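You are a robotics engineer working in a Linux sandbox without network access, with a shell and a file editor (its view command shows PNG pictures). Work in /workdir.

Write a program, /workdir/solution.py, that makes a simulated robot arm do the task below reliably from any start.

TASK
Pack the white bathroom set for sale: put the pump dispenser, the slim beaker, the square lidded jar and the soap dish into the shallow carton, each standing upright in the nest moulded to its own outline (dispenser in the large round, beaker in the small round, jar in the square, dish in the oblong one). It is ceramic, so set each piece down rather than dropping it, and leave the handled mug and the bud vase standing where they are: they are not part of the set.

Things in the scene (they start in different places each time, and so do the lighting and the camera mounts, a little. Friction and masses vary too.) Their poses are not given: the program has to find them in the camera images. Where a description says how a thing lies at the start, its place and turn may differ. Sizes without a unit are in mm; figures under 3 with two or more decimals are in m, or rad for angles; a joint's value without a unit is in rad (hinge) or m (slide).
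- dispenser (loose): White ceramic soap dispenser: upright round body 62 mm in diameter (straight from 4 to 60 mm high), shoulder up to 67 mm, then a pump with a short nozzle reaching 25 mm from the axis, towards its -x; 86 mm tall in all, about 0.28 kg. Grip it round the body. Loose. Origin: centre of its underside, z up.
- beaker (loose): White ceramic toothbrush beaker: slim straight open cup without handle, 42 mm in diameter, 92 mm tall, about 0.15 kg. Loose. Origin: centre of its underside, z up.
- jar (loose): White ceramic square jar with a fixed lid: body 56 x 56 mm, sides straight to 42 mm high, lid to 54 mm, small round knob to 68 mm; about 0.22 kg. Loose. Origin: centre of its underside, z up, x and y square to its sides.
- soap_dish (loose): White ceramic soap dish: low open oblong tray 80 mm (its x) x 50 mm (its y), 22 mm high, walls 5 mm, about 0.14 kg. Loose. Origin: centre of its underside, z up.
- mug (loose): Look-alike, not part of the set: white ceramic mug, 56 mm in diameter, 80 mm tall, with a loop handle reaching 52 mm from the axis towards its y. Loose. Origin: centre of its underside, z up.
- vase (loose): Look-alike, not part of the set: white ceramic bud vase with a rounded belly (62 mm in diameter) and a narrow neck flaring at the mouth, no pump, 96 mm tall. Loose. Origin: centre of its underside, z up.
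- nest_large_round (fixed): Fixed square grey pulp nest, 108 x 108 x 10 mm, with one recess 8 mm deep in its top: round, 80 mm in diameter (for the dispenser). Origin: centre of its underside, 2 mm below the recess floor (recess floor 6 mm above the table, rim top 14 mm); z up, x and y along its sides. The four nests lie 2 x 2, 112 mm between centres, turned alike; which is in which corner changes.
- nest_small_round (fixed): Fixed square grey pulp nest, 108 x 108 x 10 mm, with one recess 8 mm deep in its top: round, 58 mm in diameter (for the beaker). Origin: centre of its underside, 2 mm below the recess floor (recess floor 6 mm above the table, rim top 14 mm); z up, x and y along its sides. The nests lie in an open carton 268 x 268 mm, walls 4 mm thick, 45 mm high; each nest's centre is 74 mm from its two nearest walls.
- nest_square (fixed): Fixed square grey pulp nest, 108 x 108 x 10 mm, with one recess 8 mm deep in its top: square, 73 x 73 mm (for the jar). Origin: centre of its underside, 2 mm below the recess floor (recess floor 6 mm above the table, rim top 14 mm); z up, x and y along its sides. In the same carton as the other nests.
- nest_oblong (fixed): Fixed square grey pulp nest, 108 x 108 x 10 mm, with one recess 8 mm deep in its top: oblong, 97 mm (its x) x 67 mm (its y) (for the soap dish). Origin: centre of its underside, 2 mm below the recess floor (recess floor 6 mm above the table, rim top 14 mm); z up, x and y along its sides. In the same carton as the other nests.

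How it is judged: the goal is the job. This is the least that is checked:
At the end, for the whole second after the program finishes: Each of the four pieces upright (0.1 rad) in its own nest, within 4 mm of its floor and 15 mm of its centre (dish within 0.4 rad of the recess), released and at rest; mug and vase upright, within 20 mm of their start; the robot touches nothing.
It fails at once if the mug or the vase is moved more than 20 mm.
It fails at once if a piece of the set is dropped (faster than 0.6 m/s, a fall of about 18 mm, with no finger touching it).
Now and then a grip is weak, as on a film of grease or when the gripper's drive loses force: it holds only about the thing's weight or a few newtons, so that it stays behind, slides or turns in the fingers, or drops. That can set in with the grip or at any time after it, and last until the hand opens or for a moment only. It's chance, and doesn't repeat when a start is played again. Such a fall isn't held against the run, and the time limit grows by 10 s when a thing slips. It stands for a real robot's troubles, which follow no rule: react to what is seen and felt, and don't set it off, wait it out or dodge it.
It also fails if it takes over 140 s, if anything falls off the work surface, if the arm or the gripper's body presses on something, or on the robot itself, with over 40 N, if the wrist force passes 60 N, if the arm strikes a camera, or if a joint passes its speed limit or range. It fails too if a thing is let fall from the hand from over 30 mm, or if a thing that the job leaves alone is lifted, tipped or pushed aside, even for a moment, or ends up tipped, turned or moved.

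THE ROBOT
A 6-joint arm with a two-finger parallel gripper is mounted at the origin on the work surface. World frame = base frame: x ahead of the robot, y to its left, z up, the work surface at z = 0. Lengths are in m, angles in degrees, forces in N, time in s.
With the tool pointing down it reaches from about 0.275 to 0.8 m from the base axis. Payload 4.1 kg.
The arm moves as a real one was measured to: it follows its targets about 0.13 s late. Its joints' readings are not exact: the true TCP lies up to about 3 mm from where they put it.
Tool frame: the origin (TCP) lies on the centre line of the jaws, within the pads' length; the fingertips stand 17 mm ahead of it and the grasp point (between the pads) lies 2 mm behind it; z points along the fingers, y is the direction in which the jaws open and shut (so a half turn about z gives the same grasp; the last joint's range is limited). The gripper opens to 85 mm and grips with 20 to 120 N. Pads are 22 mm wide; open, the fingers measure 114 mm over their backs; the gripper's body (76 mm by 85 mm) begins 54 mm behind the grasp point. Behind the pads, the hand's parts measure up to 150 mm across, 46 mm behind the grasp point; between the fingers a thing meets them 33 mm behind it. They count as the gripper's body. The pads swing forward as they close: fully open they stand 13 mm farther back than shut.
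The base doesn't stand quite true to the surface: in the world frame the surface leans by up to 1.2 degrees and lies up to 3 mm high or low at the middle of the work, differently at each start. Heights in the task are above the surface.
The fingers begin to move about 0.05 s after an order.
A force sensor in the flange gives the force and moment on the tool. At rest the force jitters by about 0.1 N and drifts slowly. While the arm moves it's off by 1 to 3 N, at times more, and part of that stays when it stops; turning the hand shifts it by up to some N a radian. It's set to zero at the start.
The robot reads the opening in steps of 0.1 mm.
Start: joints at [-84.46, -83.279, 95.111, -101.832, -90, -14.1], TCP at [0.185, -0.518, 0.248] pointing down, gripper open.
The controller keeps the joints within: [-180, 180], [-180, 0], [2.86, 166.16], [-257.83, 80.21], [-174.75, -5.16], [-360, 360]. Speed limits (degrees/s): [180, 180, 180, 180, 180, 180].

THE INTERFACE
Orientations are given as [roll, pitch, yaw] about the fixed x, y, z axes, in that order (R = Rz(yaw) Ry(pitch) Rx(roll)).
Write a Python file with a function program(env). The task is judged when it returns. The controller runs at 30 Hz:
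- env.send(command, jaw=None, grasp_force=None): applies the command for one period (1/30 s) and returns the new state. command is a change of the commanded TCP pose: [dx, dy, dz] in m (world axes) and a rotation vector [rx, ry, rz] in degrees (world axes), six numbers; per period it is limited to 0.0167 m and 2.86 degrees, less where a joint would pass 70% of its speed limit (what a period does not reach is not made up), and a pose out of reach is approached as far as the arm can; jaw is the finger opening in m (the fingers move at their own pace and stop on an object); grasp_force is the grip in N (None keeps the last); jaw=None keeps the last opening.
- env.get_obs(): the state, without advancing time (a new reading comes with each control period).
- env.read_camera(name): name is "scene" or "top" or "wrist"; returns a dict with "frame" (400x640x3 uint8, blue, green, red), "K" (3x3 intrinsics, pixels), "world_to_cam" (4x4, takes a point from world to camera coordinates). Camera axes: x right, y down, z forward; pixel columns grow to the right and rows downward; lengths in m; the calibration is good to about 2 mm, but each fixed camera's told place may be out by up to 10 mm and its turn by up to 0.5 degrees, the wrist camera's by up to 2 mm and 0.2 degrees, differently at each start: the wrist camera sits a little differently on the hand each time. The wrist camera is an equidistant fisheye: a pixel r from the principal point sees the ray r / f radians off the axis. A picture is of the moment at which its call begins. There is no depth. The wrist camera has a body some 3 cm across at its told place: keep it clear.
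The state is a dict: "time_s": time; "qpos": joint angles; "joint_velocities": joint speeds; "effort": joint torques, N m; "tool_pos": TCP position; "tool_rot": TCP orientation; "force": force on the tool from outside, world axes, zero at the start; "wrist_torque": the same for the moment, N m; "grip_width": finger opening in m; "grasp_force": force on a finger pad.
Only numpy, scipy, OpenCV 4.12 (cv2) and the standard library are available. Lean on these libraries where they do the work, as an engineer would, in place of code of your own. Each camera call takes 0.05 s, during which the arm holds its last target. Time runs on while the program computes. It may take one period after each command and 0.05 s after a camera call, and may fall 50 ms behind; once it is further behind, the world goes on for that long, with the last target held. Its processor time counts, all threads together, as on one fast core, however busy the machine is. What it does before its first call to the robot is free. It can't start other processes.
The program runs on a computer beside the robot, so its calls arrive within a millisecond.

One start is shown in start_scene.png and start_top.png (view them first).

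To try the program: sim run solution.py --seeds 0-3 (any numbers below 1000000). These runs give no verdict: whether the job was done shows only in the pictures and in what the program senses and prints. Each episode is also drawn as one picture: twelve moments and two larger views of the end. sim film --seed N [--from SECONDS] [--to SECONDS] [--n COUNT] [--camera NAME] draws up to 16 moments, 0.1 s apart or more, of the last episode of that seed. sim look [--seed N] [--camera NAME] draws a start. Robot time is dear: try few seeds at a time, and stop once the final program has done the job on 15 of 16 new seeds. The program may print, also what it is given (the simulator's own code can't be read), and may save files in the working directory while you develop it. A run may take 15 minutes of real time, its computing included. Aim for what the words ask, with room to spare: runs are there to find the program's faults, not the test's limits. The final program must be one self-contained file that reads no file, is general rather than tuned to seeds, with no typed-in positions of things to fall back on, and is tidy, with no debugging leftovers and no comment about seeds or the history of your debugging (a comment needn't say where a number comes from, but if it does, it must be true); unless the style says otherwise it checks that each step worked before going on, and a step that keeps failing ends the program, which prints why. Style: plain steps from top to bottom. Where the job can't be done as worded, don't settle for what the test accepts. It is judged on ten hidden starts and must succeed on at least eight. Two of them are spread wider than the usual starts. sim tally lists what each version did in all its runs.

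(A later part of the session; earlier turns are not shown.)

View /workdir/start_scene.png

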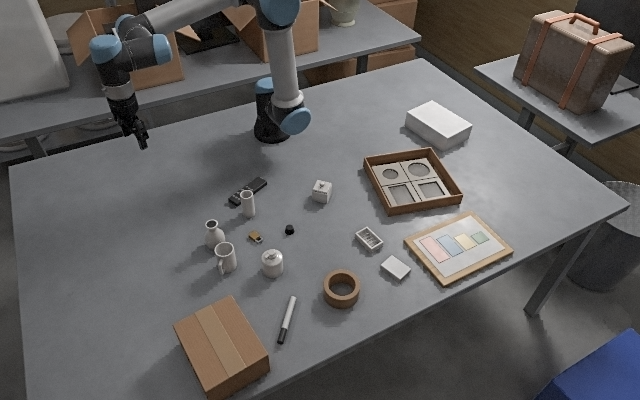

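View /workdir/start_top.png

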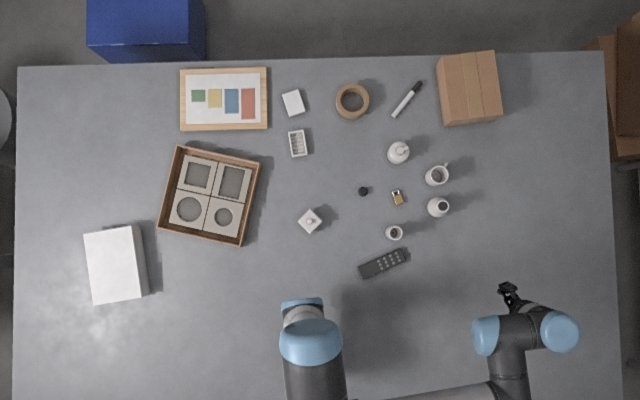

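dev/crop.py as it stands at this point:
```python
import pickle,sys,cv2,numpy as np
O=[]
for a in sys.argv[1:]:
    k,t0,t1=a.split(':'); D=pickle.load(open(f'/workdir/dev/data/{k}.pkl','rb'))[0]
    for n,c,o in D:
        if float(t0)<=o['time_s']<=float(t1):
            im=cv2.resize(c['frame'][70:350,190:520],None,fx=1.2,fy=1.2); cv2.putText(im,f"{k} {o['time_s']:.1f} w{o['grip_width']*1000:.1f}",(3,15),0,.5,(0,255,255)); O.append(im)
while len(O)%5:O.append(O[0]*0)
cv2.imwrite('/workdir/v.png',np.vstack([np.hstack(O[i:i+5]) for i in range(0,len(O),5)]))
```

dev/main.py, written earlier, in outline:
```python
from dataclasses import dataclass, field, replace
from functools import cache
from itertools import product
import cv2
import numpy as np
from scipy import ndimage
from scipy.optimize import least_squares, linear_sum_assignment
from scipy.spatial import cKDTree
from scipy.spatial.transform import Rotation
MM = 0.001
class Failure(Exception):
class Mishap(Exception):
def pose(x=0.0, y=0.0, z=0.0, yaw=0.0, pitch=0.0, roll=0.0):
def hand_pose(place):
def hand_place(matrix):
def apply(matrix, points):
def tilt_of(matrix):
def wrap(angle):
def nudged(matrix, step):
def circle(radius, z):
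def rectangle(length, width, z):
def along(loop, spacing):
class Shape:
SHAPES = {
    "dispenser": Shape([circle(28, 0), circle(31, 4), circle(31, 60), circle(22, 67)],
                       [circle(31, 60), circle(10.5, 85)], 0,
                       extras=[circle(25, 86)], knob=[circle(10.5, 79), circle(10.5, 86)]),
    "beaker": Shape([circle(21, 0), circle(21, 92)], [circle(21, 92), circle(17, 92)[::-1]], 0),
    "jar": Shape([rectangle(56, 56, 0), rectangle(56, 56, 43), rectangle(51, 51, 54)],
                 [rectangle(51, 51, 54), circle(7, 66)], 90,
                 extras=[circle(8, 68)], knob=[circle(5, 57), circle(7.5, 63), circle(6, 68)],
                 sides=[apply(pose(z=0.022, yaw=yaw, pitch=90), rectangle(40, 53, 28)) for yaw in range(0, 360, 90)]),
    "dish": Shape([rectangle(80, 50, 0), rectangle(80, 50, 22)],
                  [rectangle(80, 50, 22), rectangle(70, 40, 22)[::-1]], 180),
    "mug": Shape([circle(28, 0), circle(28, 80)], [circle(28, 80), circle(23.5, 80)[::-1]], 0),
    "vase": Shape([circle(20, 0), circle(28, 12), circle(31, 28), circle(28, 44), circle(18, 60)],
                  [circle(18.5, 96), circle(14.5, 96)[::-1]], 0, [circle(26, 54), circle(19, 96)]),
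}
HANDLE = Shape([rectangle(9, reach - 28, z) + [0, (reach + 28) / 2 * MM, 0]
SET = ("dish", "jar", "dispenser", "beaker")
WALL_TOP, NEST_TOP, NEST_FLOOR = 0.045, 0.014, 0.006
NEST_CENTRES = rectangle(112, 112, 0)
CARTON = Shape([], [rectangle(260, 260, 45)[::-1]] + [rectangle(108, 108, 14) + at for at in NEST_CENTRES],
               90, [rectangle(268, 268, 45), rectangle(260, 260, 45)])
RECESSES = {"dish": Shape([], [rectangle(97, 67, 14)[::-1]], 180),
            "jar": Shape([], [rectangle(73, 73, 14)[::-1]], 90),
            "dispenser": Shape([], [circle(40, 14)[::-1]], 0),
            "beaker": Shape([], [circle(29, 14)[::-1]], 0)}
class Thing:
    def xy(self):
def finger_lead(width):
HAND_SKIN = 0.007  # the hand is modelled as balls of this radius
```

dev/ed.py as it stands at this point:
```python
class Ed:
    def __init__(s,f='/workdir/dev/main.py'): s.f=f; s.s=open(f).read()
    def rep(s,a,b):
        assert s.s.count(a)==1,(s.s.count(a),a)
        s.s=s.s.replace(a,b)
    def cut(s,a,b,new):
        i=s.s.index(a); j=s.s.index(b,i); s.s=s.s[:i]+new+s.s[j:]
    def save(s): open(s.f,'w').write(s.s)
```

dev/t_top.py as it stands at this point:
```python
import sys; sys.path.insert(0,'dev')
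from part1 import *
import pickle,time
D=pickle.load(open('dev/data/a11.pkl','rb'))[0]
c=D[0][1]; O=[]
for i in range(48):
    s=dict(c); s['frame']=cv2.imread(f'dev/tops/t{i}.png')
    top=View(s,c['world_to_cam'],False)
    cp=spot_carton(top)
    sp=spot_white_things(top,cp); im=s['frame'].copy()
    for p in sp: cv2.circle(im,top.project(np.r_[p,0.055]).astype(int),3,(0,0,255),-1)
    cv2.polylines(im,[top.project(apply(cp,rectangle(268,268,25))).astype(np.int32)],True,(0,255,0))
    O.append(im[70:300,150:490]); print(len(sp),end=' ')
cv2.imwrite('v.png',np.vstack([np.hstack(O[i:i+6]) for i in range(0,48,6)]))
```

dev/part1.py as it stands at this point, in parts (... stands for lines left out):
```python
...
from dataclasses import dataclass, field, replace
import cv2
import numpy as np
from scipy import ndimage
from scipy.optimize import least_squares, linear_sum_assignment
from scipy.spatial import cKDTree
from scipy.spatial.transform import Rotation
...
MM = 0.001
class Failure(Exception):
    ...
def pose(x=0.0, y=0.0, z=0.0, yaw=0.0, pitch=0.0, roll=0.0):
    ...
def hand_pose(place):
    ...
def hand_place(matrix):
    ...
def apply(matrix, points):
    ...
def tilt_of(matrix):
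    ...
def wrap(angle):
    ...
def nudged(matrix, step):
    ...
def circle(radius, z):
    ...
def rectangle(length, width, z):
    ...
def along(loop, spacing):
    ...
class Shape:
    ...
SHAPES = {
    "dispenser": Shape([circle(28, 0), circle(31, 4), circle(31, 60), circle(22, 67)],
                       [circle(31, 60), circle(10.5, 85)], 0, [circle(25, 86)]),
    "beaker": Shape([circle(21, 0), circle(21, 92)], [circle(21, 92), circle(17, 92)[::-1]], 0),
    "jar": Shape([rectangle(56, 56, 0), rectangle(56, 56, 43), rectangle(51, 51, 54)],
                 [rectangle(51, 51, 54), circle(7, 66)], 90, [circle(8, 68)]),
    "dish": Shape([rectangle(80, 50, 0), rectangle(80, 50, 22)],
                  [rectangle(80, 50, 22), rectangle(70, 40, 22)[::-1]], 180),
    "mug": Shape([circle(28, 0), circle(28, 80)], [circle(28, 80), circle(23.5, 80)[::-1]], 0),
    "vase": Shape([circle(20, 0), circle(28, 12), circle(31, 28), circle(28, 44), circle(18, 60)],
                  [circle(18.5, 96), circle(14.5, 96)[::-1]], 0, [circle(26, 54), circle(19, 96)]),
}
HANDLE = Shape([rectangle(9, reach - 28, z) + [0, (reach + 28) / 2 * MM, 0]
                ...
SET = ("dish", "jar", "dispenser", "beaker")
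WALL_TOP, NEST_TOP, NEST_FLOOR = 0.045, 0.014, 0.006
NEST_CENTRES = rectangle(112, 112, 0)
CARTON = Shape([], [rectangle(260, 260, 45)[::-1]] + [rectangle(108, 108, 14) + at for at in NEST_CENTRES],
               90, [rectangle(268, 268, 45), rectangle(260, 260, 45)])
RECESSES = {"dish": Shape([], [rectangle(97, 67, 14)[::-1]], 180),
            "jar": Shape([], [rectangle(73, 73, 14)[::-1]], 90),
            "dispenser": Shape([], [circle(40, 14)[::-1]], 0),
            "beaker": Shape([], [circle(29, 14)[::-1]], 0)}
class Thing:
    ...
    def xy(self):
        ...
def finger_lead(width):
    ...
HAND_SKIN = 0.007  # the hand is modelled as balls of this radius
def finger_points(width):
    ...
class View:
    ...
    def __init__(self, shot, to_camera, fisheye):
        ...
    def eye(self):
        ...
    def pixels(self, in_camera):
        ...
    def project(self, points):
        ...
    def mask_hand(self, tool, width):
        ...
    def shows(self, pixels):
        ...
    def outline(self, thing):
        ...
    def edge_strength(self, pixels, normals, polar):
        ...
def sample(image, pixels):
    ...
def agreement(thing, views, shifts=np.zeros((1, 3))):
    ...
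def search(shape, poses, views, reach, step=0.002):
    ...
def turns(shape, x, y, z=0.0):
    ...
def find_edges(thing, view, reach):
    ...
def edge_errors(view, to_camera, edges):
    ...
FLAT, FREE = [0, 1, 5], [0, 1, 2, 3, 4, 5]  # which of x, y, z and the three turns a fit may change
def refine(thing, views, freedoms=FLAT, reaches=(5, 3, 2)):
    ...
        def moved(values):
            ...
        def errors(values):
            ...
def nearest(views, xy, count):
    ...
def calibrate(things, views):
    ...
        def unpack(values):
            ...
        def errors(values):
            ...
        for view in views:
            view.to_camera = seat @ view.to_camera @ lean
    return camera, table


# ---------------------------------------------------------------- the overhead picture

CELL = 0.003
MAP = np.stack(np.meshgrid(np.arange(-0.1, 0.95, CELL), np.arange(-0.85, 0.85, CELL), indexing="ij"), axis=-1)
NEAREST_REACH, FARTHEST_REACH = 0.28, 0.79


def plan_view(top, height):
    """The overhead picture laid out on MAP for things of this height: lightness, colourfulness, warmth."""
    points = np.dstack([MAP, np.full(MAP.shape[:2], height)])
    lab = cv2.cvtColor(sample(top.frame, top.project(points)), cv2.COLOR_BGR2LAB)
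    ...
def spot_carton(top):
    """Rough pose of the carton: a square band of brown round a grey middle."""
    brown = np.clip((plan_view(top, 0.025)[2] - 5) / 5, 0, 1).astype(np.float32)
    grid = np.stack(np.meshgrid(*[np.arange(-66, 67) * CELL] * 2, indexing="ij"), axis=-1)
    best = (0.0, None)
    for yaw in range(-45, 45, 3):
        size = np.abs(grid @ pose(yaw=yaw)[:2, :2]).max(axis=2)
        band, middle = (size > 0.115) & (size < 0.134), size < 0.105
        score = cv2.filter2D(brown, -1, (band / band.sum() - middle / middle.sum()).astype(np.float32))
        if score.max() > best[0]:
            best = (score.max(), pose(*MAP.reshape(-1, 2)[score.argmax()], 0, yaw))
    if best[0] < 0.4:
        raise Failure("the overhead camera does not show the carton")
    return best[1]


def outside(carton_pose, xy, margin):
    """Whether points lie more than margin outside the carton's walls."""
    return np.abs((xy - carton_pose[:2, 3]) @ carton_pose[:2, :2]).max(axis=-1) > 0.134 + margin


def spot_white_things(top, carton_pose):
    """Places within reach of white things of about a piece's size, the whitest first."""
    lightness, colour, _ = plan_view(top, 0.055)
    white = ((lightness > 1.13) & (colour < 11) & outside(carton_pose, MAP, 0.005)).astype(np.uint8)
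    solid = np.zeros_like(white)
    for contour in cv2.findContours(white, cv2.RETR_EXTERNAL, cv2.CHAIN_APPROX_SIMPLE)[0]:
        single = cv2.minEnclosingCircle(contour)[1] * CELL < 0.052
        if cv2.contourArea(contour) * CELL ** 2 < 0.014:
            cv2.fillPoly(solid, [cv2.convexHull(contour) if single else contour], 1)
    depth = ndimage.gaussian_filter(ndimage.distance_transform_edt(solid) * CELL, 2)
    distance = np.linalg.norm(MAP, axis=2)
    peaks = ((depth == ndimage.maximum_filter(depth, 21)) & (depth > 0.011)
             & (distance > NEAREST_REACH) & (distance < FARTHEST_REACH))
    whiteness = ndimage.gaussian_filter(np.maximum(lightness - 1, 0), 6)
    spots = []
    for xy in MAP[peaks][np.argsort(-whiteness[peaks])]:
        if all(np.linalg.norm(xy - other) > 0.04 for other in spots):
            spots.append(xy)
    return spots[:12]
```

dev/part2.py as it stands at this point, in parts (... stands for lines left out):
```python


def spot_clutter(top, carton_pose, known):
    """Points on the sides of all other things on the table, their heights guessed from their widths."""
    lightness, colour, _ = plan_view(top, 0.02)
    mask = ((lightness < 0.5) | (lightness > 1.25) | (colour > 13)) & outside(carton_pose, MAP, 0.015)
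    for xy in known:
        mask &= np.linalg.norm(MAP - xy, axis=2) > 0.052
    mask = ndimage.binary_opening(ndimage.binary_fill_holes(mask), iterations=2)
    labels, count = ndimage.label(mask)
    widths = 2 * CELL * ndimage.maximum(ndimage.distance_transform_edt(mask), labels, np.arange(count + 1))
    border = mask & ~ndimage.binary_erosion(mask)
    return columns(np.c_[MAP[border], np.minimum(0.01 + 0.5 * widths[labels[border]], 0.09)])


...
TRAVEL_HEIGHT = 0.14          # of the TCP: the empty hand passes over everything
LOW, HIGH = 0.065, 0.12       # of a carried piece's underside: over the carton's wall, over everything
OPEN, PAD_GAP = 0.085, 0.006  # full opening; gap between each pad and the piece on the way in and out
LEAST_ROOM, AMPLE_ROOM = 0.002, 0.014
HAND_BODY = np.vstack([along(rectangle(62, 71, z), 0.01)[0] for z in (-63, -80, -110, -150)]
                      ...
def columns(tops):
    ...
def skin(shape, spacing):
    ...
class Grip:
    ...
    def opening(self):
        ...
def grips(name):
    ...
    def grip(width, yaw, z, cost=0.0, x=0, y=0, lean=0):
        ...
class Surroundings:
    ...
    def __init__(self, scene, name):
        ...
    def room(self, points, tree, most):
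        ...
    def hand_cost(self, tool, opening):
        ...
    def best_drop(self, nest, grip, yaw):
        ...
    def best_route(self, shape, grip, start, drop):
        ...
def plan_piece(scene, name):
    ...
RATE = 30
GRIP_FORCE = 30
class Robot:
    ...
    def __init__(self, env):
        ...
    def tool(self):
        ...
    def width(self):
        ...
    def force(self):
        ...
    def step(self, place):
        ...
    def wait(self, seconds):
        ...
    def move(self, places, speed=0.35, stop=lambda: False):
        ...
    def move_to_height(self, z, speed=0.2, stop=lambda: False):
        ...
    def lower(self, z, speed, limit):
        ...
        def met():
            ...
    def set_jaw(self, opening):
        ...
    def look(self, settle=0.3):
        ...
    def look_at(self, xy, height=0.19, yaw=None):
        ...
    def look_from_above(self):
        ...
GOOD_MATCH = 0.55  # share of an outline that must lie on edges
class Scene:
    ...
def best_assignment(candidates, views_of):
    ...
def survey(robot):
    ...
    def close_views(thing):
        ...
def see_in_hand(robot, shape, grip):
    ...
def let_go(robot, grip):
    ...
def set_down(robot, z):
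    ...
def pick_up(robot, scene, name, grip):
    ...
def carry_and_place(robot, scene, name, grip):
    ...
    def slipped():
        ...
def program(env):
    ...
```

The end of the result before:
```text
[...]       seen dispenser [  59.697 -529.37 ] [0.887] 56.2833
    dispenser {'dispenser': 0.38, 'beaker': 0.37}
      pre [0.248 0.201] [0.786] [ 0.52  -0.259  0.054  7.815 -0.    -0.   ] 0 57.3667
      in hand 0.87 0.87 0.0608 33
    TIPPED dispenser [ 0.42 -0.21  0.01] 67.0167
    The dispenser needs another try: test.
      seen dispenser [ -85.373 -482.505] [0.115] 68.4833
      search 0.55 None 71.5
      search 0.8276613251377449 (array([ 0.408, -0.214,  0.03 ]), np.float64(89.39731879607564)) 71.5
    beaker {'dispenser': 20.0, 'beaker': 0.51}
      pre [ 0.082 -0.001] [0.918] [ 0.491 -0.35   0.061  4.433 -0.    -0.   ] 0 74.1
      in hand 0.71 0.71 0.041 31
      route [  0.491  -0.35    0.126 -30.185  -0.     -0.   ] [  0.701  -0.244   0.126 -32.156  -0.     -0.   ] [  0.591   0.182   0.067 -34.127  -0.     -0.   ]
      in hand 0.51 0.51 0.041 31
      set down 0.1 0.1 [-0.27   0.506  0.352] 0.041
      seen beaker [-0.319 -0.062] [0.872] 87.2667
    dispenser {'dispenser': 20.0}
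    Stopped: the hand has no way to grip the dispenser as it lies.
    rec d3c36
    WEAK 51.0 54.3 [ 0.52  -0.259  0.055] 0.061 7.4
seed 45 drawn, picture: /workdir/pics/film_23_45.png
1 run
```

```bash
cd /workdir; sim film --seed 44 --from 89 --to 127 --n 16; python3 dev/crop.py d3c36:50:57 d3c36:68:72 487df:89:128
```

View /workdir/v.png

```text
picture: /workdir/pics/part_1_44.png
```

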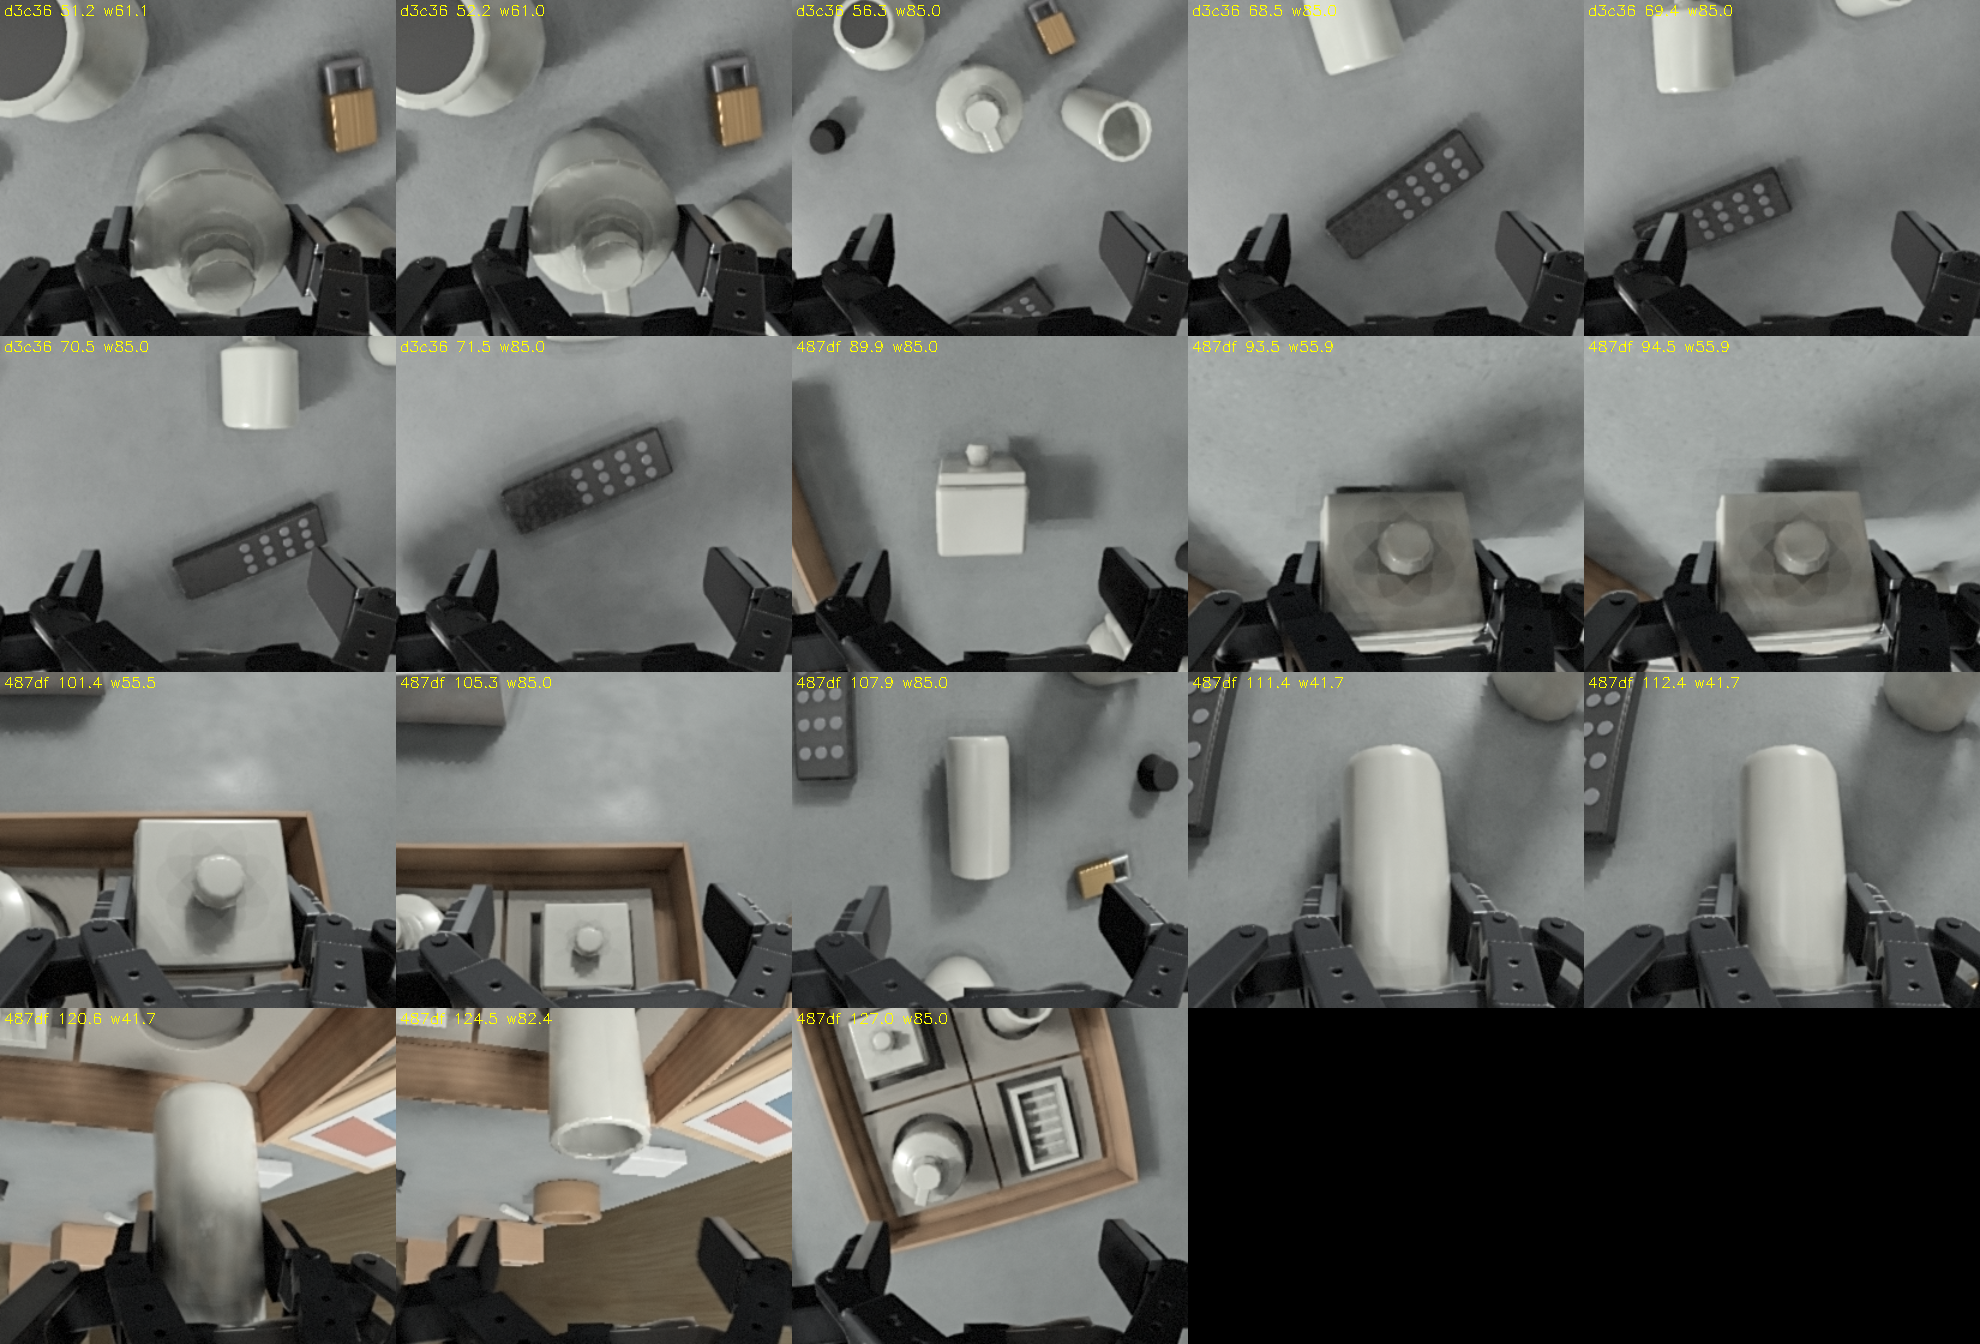

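```bash
cd /workdir; for s in $(seq 48 139); do f=$(sim look --seed $s --camera top | sed 's/picture: //'); mv $f dev/tops/t$s.png; done
cat > dev/t_top2.py <<'E'
import sys; sys.path.insert(0,'dev')
from main import *
import pickle
c=pickle.load(open('dev/data/a11.pkl','rb'))[0][0][1]; R=[]
for i in range(140):
    s=dict(c); s['frame']=cv2.imread(f'dev/tops/t{i}.png')
    top=View(s,c['world_to_cam'],False); cp=spot_carton(top); sp=spot_white_things(top,cp)
    L=plan_view(top,0.055)[0]; g=ndimage.gaussian_gradient_magnitude(L,0.8)
    row=[]
    for p in sp:
        m=np.linalg.norm(MAP-p,axis=2)<0.04
        row.append((np.percentile(g[m],85),np.percentile(L[m],95),*p))
    row.sort(reverse=True); R.append(row)
np.set_printoptions(precision=3,suppress=True,linewidth=200)
print([len(r) for r in R])
print('7th',np.sort([r[6][0] for r in R if len(r)>6])[:30]); print('6th',np.sort([r[5][0] for r in R])[:10]); print('8th',np.sort([r[7][0] for r in R if len(r)>7])[::-1][:30])
for i,r in enumerate(R):
    if len(r)>7 and r[7][0]>0.04 or len(r)<7 or r[6][0]<0.06: print(i,np.array(r[5:9]).round(2).tolist())
P=np.array([q[2:] for r in R for q in r[:7] if not (q[2]>.73 and q[3]>0)]); print(P.min(0),P.max(0),np.percentile(np.linalg.norm(P,axis=1),[0,1,99,100]))
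E
OMP_NUM_THREADS=1 python3 dev/t_top2.py
```

```text
[9, 9, 7, 11, 9, 8, 8, 10, 12, 7, 8, 7, 9, 7, 7, 8, 7, 9, 7, 8, 7, 8, 9, 10, 8, 9, 7, 11, 10, 7, 7, 7, 9, 9, 8, 7, 7, 9, 8, 7, 9, 10, 9, 7, 7, 8, 7, 8, 7, 10, 11, 9, 8, 7, 9, 7, 7, 7, 4, 9, 8, 8, 9, 8, 9, 8, 7, 7, 8, 8, 7, 9, 7, 9, 8, 10, 7, 9, 8, 9, 10, 9, 8, 10, 10, 9, 9, 8, 7, 7, 8, 7, 7, 8, 7, 8, 8, 7, 6, 10, 9, 7, 10, 8, 9, 11, 7, 10, 9, 8, 8, 11, 9, 8, 7, 9, 7, 9, 7, 8, 7, 10, 11, 8, 7, 7, 9, 7, 9, 10, 10, 10, 9, 8, 7, 8, 6, 9, 8, 9]
7th [0.103 0.108 0.109 0.114 0.116 0.117 0.118 0.119 0.119 0.12  0.12  0.122 0.122 0.123 0.124 0.124 0.124 0.127 0.128 0.128 0.128 0.128 0.128 0.129 0.131 0.131 0.132 0.132 0.133 0.133]
Traceback (most recent call last):
  File "/workdir/dev/t_top2.py", line 16, in <module>
    print('7th',np.sort([r[6][0] for r in R if len(r)>6])[:30]); print('6th',np.sort([r[5][0] for r in R])[:10]); print('8th',np.sort([r[7][0] for r in R if len(r)>7])[::-1][:30])
                                                                                      ~^^^
IndexError: list index out of range
```

```bash
cd /workdir; cat > dev/t_top3.py <<'E'
import sys; sys.path.insert(0,'dev')
from main import *
import pickle
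c=pickle.load(open('dev/data/a11.pkl','rb'))[0][0][1]; O=[]
for i in map(int,sys.argv[1:]):
    s=dict(c); s['frame']=cv2.imread(f'dev/tops/t{i}.png')
    top=View(s,c['world_to_cam'],False); cp=spot_carton(top); sp=spot_white_things(top,cp); im=s['frame'].copy()
    for p in sp: cv2.circle(im,top.project(np.r_[p,0.055]).astype(int),3,(0,0,255),-1)
    cv2.polylines(im,[top.project(apply(cp,rectangle(268,268,25))).astype(np.int32)],True,(0,255,0))
    L,C,_=plan_view(top,0.055); m=np.dstack([np.clip((L-0.5)*200,0,255)]*3).astype(np.uint8); m[L>1.13,2]=255; m[C>11,0]=255
    O.append(np.hstack([im,cv2.resize(m[::-1,::-1],(640,400))]))
cv2.imwrite('v.png',np.vstack(O))
E
python3 dev/t_top3.py 58 98 136
```

View /workdir/v.png

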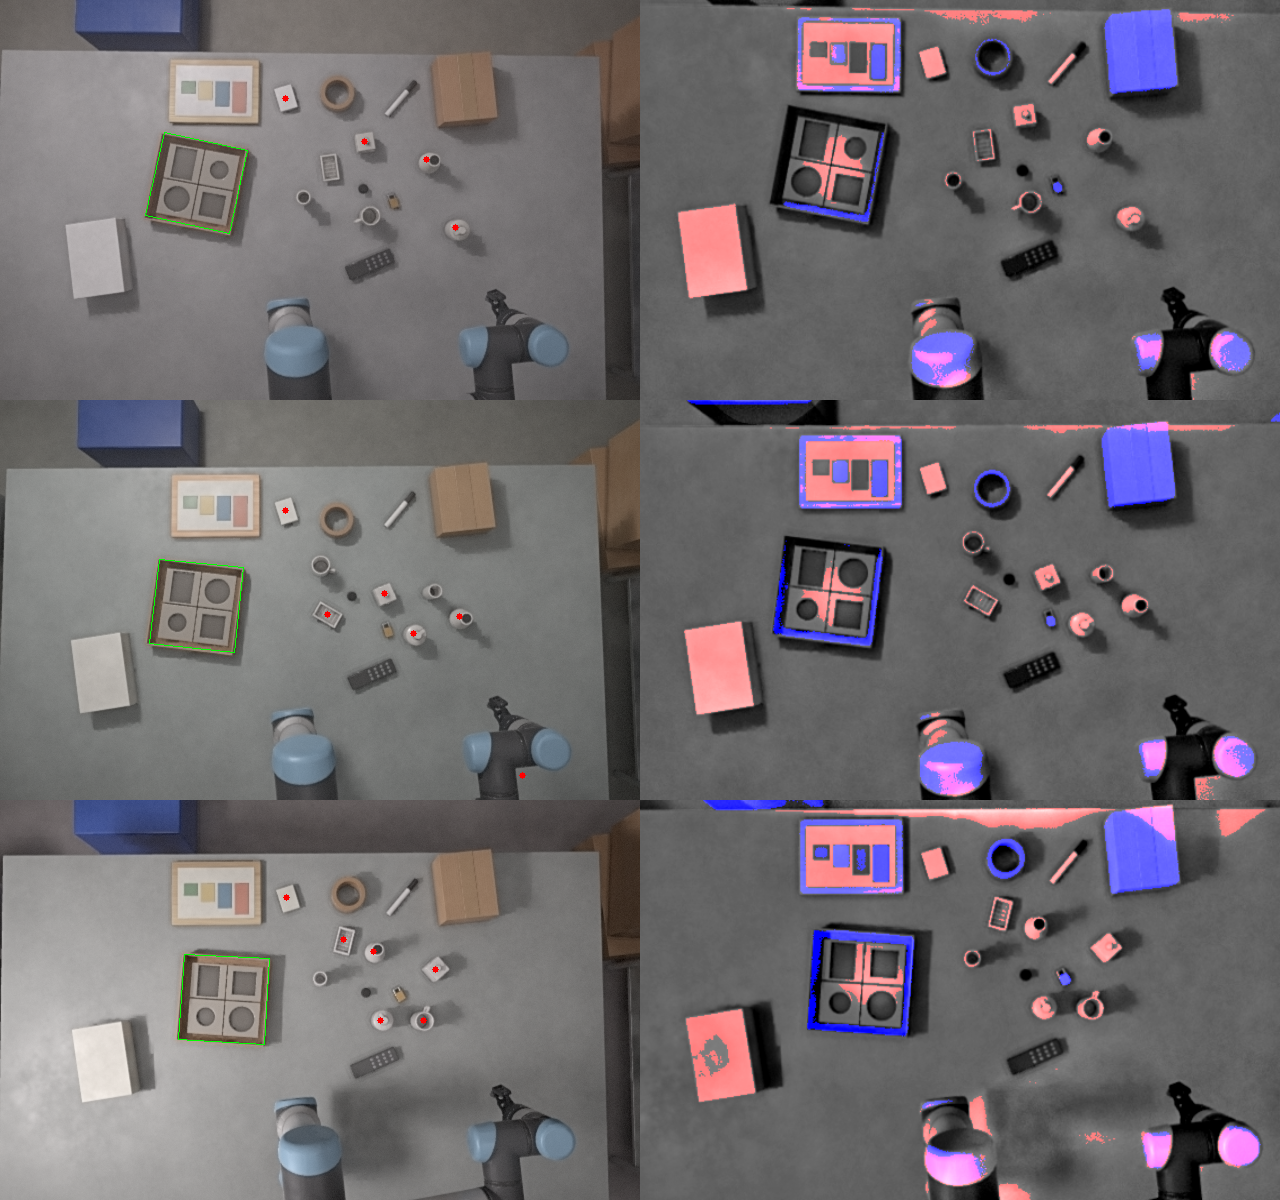

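```bash
cd /workdir; python3 - <<'E'
import sys; sys.path.insert(0,'/workdir/dev')
from ed import Ed
e=Ed()
e.cut('def spot_white_things','def spot_clutter','''def spot_white_things(top, carton_pose):
    """Places within reach of white, sharp-edged things of about a piece's size, the clearest first."""
    lightness, colour, _ = plan_view(top, 0.055)
    sharpness = ndimage.gaussian_gradient_magnitude(lightness, 0.8)
    possible = (colour < 11) & outside(carton_pose, MAP, 0.005) & (ndimage.maximum_filter(sharpness, 7) > 0.05)
    white = ndimage.binary_propagation(possible & (lightness > 1.12), np.ones((3, 3)), possible & (lightness > 1.06))
    white = ndimage.binary_closing(white, iterations=2).astype(np.uint8)
    solid = np.zeros_like(white)
    for contour in cv2.findContours(white, cv2.RETR_EXTERNAL, cv2.CHAIN_APPROX_SIMPLE)[0]:
        single = cv2.minEnclosingCircle(contour)[1] * CELL < 0.055
        if cv2.contourArea(contour) * CELL ** 2 < 0.02:
            cv2.fillPoly(solid, [cv2.convexHull(contour) if single else contour], 1)
    depth = ndimage.gaussian_filter(ndimage.distance_transform_edt(solid) * CELL, 2)
    distance = np.linalg.norm(MAP, axis=2)
    peaks = ((depth == ndimage.maximum_filter(depth, 21)) & (depth > 0.01)
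             & (distance > NEAREST_REACH) & (distance < FARTHEST_REACH))
    clearness = ndimage.gaussian_filter(np.maximum(lightness - 1, 0) * sharpness, 6)
    spots = []
    for xy in MAP[peaks][np.argsort(-clearness[peaks])]:
        if all(np.linalg.norm(xy - other) > 0.04 for other in spots):
            spots.append(xy)
    return spots[:12]


''')
e.rep('''    if best[0] < 0.4:''','''    SC.append(best[0])  #DEV
    if best[0] < 0.4:''')
e.rep('CELL = 0.003\n','CELL = 0.003\nSC = []  #DEV\n')
e.save()
E
cat > dev/t_top2.py <<'E'
import sys; sys.path.insert(0,'dev')
from main import *
import pickle
from multiprocessing import Pool
c=pickle.load(open('dev/data/a11.pkl','rb'))[0][0][1]
def f(i):
    s=dict(c); s['frame']=cv2.imread(f'dev/tops/t{i}.png')
    top=View(s,c['world_to_cam'],False); cp=spot_carton(top); sp=spot_white_things(top,cp); im=s['frame'].copy()
    for p in sp: cv2.circle(im,top.project(np.r_[p,0.055]).astype(int),3,(0,0,255),-1)
    cv2.polylines(im,[top.project(apply(cp,rectangle(268,268,25))).astype(np.int32)],True,(0,255,0))
    return sp,SC[-1],im
R=Pool(4).map(f,range(140))
np.set_printoptions(precision=2,suppress=True,linewidth=200)
print([len(r[0]) for r in R]); print(np.sort([r[1] for r in R])[:10])
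for i,r in enumerate(R):
    if len(r[0])!=7: print(i,np.array(r[0][6:]).round(2).tolist())
O=[r[2][85:275,250:500] for r in R]+[R[0][2][85:275,250:500]*0]*4
for k in (0,1): cv2.imwrite(f'm{k+1}.png',np.vstack([np.hstack(O[i:i+8]) for i in range(72*k,72*k+72,8)]))
E
OMP_NUM_THREADS=1 python3 dev/t_top2.py
```

```text
[10, 8, 7, 9, 8, 9, 8, 8, 9, 10, 7, 7, 9, 8, 9, 8, 10, 7, 7, 8, 7, 7, 8, 9, 8, 8, 7, 9, 7, 9, 8, 7, 9, 7, 10, 8, 8, 9, 8, 8, 8, 9, 8, 7, 7, 8, 7, 7, 7, 9, 9, 7, 7, 7, 8, 7, 7, 8, 9, 8, 7, 7, 10, 7, 9, 9, 7, 8, 8, 8, 9, 9, 9, 8, 9, 7, 7, 9, 7, 10, 7, 9, 8, 9, 9, 8, 9, 8, 7, 7, 8, 7, 9, 7, 9, 7, 8, 9, 9, 7, 8, 7, 9, 7, 8, 8, 10, 8, 7, 7, 7, 9, 7, 8, 9, 9, 7, 8, 8, 8, 7, 8, 9, 9, 8, 7, 7, 9, 7, 8, 9, 9, 8, 7, 8, 8, 8, 7, 7, 7]
[0.58 0.7  0.74 0.74 0.76 0.77 0.78 0.78 0.78 0.79]
0 [[0.37, -0.26], [0.64, 0.04], [0.06, -0.76], [0.13, -0.58]]
1 [[0.76, 0.07], [0.44, -0.03]]
3 [[0.04, -0.71], [0.58, -0.33], [0.62, -0.11]]
4 [[0.02, -0.72], [0.63, -0.12]]
5 [[0.77, 0.07], [0.52, -0.21], [-0.03, -0.63]]
6 [[0.75, 0.07], [-0.05, -0.52]]
7 [[0.42, -0.22], [0.01, -0.75]]
8 [[0.57, -0.23], [0.76, 0.05], [0.01, -0.73]]
9 [[0.53, -0.23], [0.02, -0.49], [-0.01, -0.74], [-0.07, -0.65]]
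12 [[0.06, -0.55], [0.47, -0.13], [0.46, -0.04]]
13 [[0.43, -0.08], [-0.03, -0.66]]
14 [[0.01, -0.52], [0.51, -0.04], [-0.06, -0.69]]
15 [[0.43, -0.07], [-0.05, -0.66]]
16 [[0.56, -0.4], [0.45, -0.32], [0.05, -0.57], [-0.06, -0.71]]
19 [[0.45, -0.16], [0.02, -0.72]]
22 [[0.35, -0.07], [0.03, -0.75]]
23 [[0.76, 0.04], [0.39, -0.04], [0.01, -0.77]]
24 [[0.41, -0.07], [0.04, -0.73]]
25 [[0.56, -0.24], [0.63, -0.08]]
27 [[0.58, -0.11], [0.4, -0.05], [0.04, -0.74]]
29 [[0.03, -0.53], [0.75, 0.06], [0.02, -0.78]]
30 [[0.58, -0.26], [0.05, -0.78]]
32 [[0.02, -0.77], [0.77, 0.04], [-0.05, -0.69]]
34 [[0.38, -0.18], [-0.02, -0.55], [0.01, -0.76], [0.1, -0.58]]
35 [[0.43, 0.01], [-0.05, -0.68]]
36 [[0.52, 0.02], [0.01, -0.72]]
37 [[-0.01, -0.55], [0.43, -0.09], [0.19, -0.61]]
38 [[0.51, -0.05], [0.04, -0.71]]
39 [[0.37, -0.06], [0.38, 0.51]]
40 [[0.53, -0.19], [-0.01, -0.56]]
41 [[0.57, -0.2], [0.55, -0.06], [0.76, 0.08]]
42 [[0.42, -0.05], [0.75, 0.22]]
45 [[0.54, -0.05], [-0.04, -0.65]]
49 [[0.75, 0.05], [0.44, -0.05], [0.03, -0.75]]
50 [[0.55, -0.08], [0.02, -0.74], [0.43, -0.04]]
54 [[0.58, -0.08], [-0.06, -0.54]]
57 [[0.4, -0.08], [0.01, -0.74]]
58 [[-0.05, -0.64], [0.48, 0.02], [0.57, -0.06]]
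59 [[0.77, 0.05], [0.52, -0.01]]
62 [[0.74, 0.05], [0.01, -0.54], [0.01, -0.74], [0.26, -0.27]]
64 [[0.03, -0.54], [0.61, -0.1], [-0.06, -0.66]]
65 [[0.38, -0.08], [-0.0, -0.54], [0.4, 0.48]]
67 [[0.41, -0.01], [-0.03, -0.52]]
68 [[0.43, -0.11], [-0.02, -0.69]]
69 [[0.55, -0.07], [-0.03, -0.69]]
70 [[0.49, -0.42], [0.78, 0.05], [0.04, -0.73]]
71 [[0.31, -0.32], [0.55, -0.1], [0.06, -0.74]]
72 [[0.78, 0.03], [0.64, -0.08], [0.04, -0.55]]
73 [[0.55, -0.15], [0.28, -0.29]]
74 [[0.77, 0.05], [0.59, -0.19], [0.04, -0.73]]
77 [[0.74, 0.06], [-0.01, -0.76], [0.35, -0.04]]
79 [[0.53, -0.08], [0.02, -0.77], [-0.04, -0.68], [0.31, -0.29]]
81 [[0.77, 0.04], [0.04, -0.77], [0.55, -0.08]]
82 [[0.63, -0.02], [-0.03, -0.63]]
83 [[0.05, -0.74], [0.55, -0.08], [0.39, -0.09]]
84 [[0.75, 0.06], [-0.0, -0.76], [0.39, -0.08]]
85 [[0.0, -0.53], [0.5, -0.04]]
86 [[0.75, 0.04], [0.43, -0.14], [0.02, -0.76]]
87 [[0.76, 0.08], [0.04, -0.75]]
90 [[0.38, -0.13], [-0.03, -0.68]]
92 [[0.75, 0.06], [0.51, -0.16], [-0.0, -0.74]]
94 [[0.75, 0.05], [-0.01, -0.75], [-0.08, -0.66]]
96 [[0.55, -0.08], [-0.03, -0.7]]
97 [[0.33, -0.33], [-0.03, -0.72], [-0.03, -0.51]]
98 [[0.42, -0.06], [-0.06, -0.65], [0.58, -0.04]]
100 [[0.77, 0.07], [-0.03, -0.51]]
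102 [[0.77, 0.07], [0.39, -0.21], [0.0, -0.73]]
104 [[0.77, 0.05], [-0.0, -0.74]]
105 [[0.5, -0.01], [-0.02, -0.66]]
106 [[0.01, -0.48], [0.47, -0.17], [0.52, -0.08], [-0.07, -0.65]]
107 [[-0.01, -0.52], [0.59, -0.08]]
111 [[0.75, 0.07], [0.44, -0.18], [0.02, -0.73]]
113 [[0.78, 0.05], [-0.07, -0.51]]
114 [[0.76, 0.07], [0.52, -0.03], [-0.05, -0.65]]
115 [[0.55, -0.19], [0.02, -0.73], [0.41, -0.07]]
117 [[0.75, 0.05], [-0.06, -0.52]]
118 [[0.52, -0.14], [-0.03, -0.71]]
119 [[0.48, 0.04], [-0.0, -0.49]]
121 [[0.39, -0.09], [0.01, -0.77]]
122 [[0.78, 0.07], [0.42, -0.2], [0.04, -0.75]]
123 [[0.48, -0.16], [0.02, -0.75], [-0.06, -0.67]]
124 [[0.76, 0.05], [0.0, -0.75]]
127 [[0.04, -0.57], [0.6, -0.24], [-0.05, -0.69]]
129 [[0.45, -0.08], [0.27, -0.29]]
130 [[0.37, -0.23], [-0.03, -0.74], [0.4, -0.09]]
131 [[0.01, -0.49], [0.77, 0.08], [0.4, -0.07]]
132 [[0.05, -0.77], [0.38, -0.11]]
134 [[-0.04, -0.48], [0.41, -0.07]]
135 [[0.75, 0.04], [-0.06, -0.7]]
136 [[0.53, -0.03], [-0.03, -0.66]]
```

```bash
cd /workdir; python3 - <<'E'
import sys; sys.path.insert(0,'/workdir/dev')
from ed import Ed
e=Ed()
e.rep('''    peaks = ((depth == ndimage.maximum_filter(depth, 21)) & (depth > 0.01)
             & (distance > NEAREST_REACH) & (distance < FARTHEST_REACH))
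''','''    ahead = MAP[..., 0] > 0.2  # the arm itself fills the picture behind this line
    peaks = ((depth == ndimage.maximum_filter(depth, 21)) & (depth > 0.01)
             & (distance > NEAREST_REACH) & (distance < FARTHEST_REACH) & ahead)
''')
e.rep('np.arange(-0.1, 0.95, CELL)','np.arange(0.05, 0.95, CELL)')
e.save()
E
OMP_NUM_THREADS=1 python3 dev/t_top2.py
```

View /workdir/m2.png

```text
[7, 7, 7, 7, 7, 7, 7, 7, 7, 7, 7, 7, 7, 7, 7, 7, 7, 7, 7, 7, 7, 7, 7, 7, 7, 7, 7, 7, 7, 7, 7, 7, 7, 7, 7, 7, 7, 7, 7, 8, 7, 7, 8, 7, 7, 7, 7, 7, 7, 7, 7, 7, 7, 7, 7, 7, 7, 7, 7, 7, 7, 7, 8, 7, 7, 8, 7, 7, 7, 7, 7, 7, 7, 8, 7, 7, 7, 7, 7, 8, 7, 7, 7, 7, 7, 7, 7, 7, 7, 7, 7, 7, 7, 7, 7, 7, 7, 7, 7, 7, 7, 7, 7, 7, 7, 7, 7, 7, 7, 7, 7, 7, 7, 7, 7, 7, 7, 7, 7, 7, 7, 7, 7, 7, 7, 7, 7, 7, 7, 8, 7, 7, 7, 7, 7, 7, 7, 7, 7, 7]
[0.52 0.69 0.7  0.74 0.74 0.76 0.77 0.77 0.78 0.78]
39 [[0.37, -0.06], [0.38, 0.51]]
42 [[0.42, -0.05], [0.75, 0.22]]
62 [[0.74, 0.05], [0.26, -0.27]]
65 [[0.38, -0.08], [0.4, 0.48]]
73 [[0.55, -0.15], [0.28, -0.29]]
79 [[0.53, -0.08], [0.31, -0.29]]
129 [[0.45, -0.08], [0.27, -0.29]]
```

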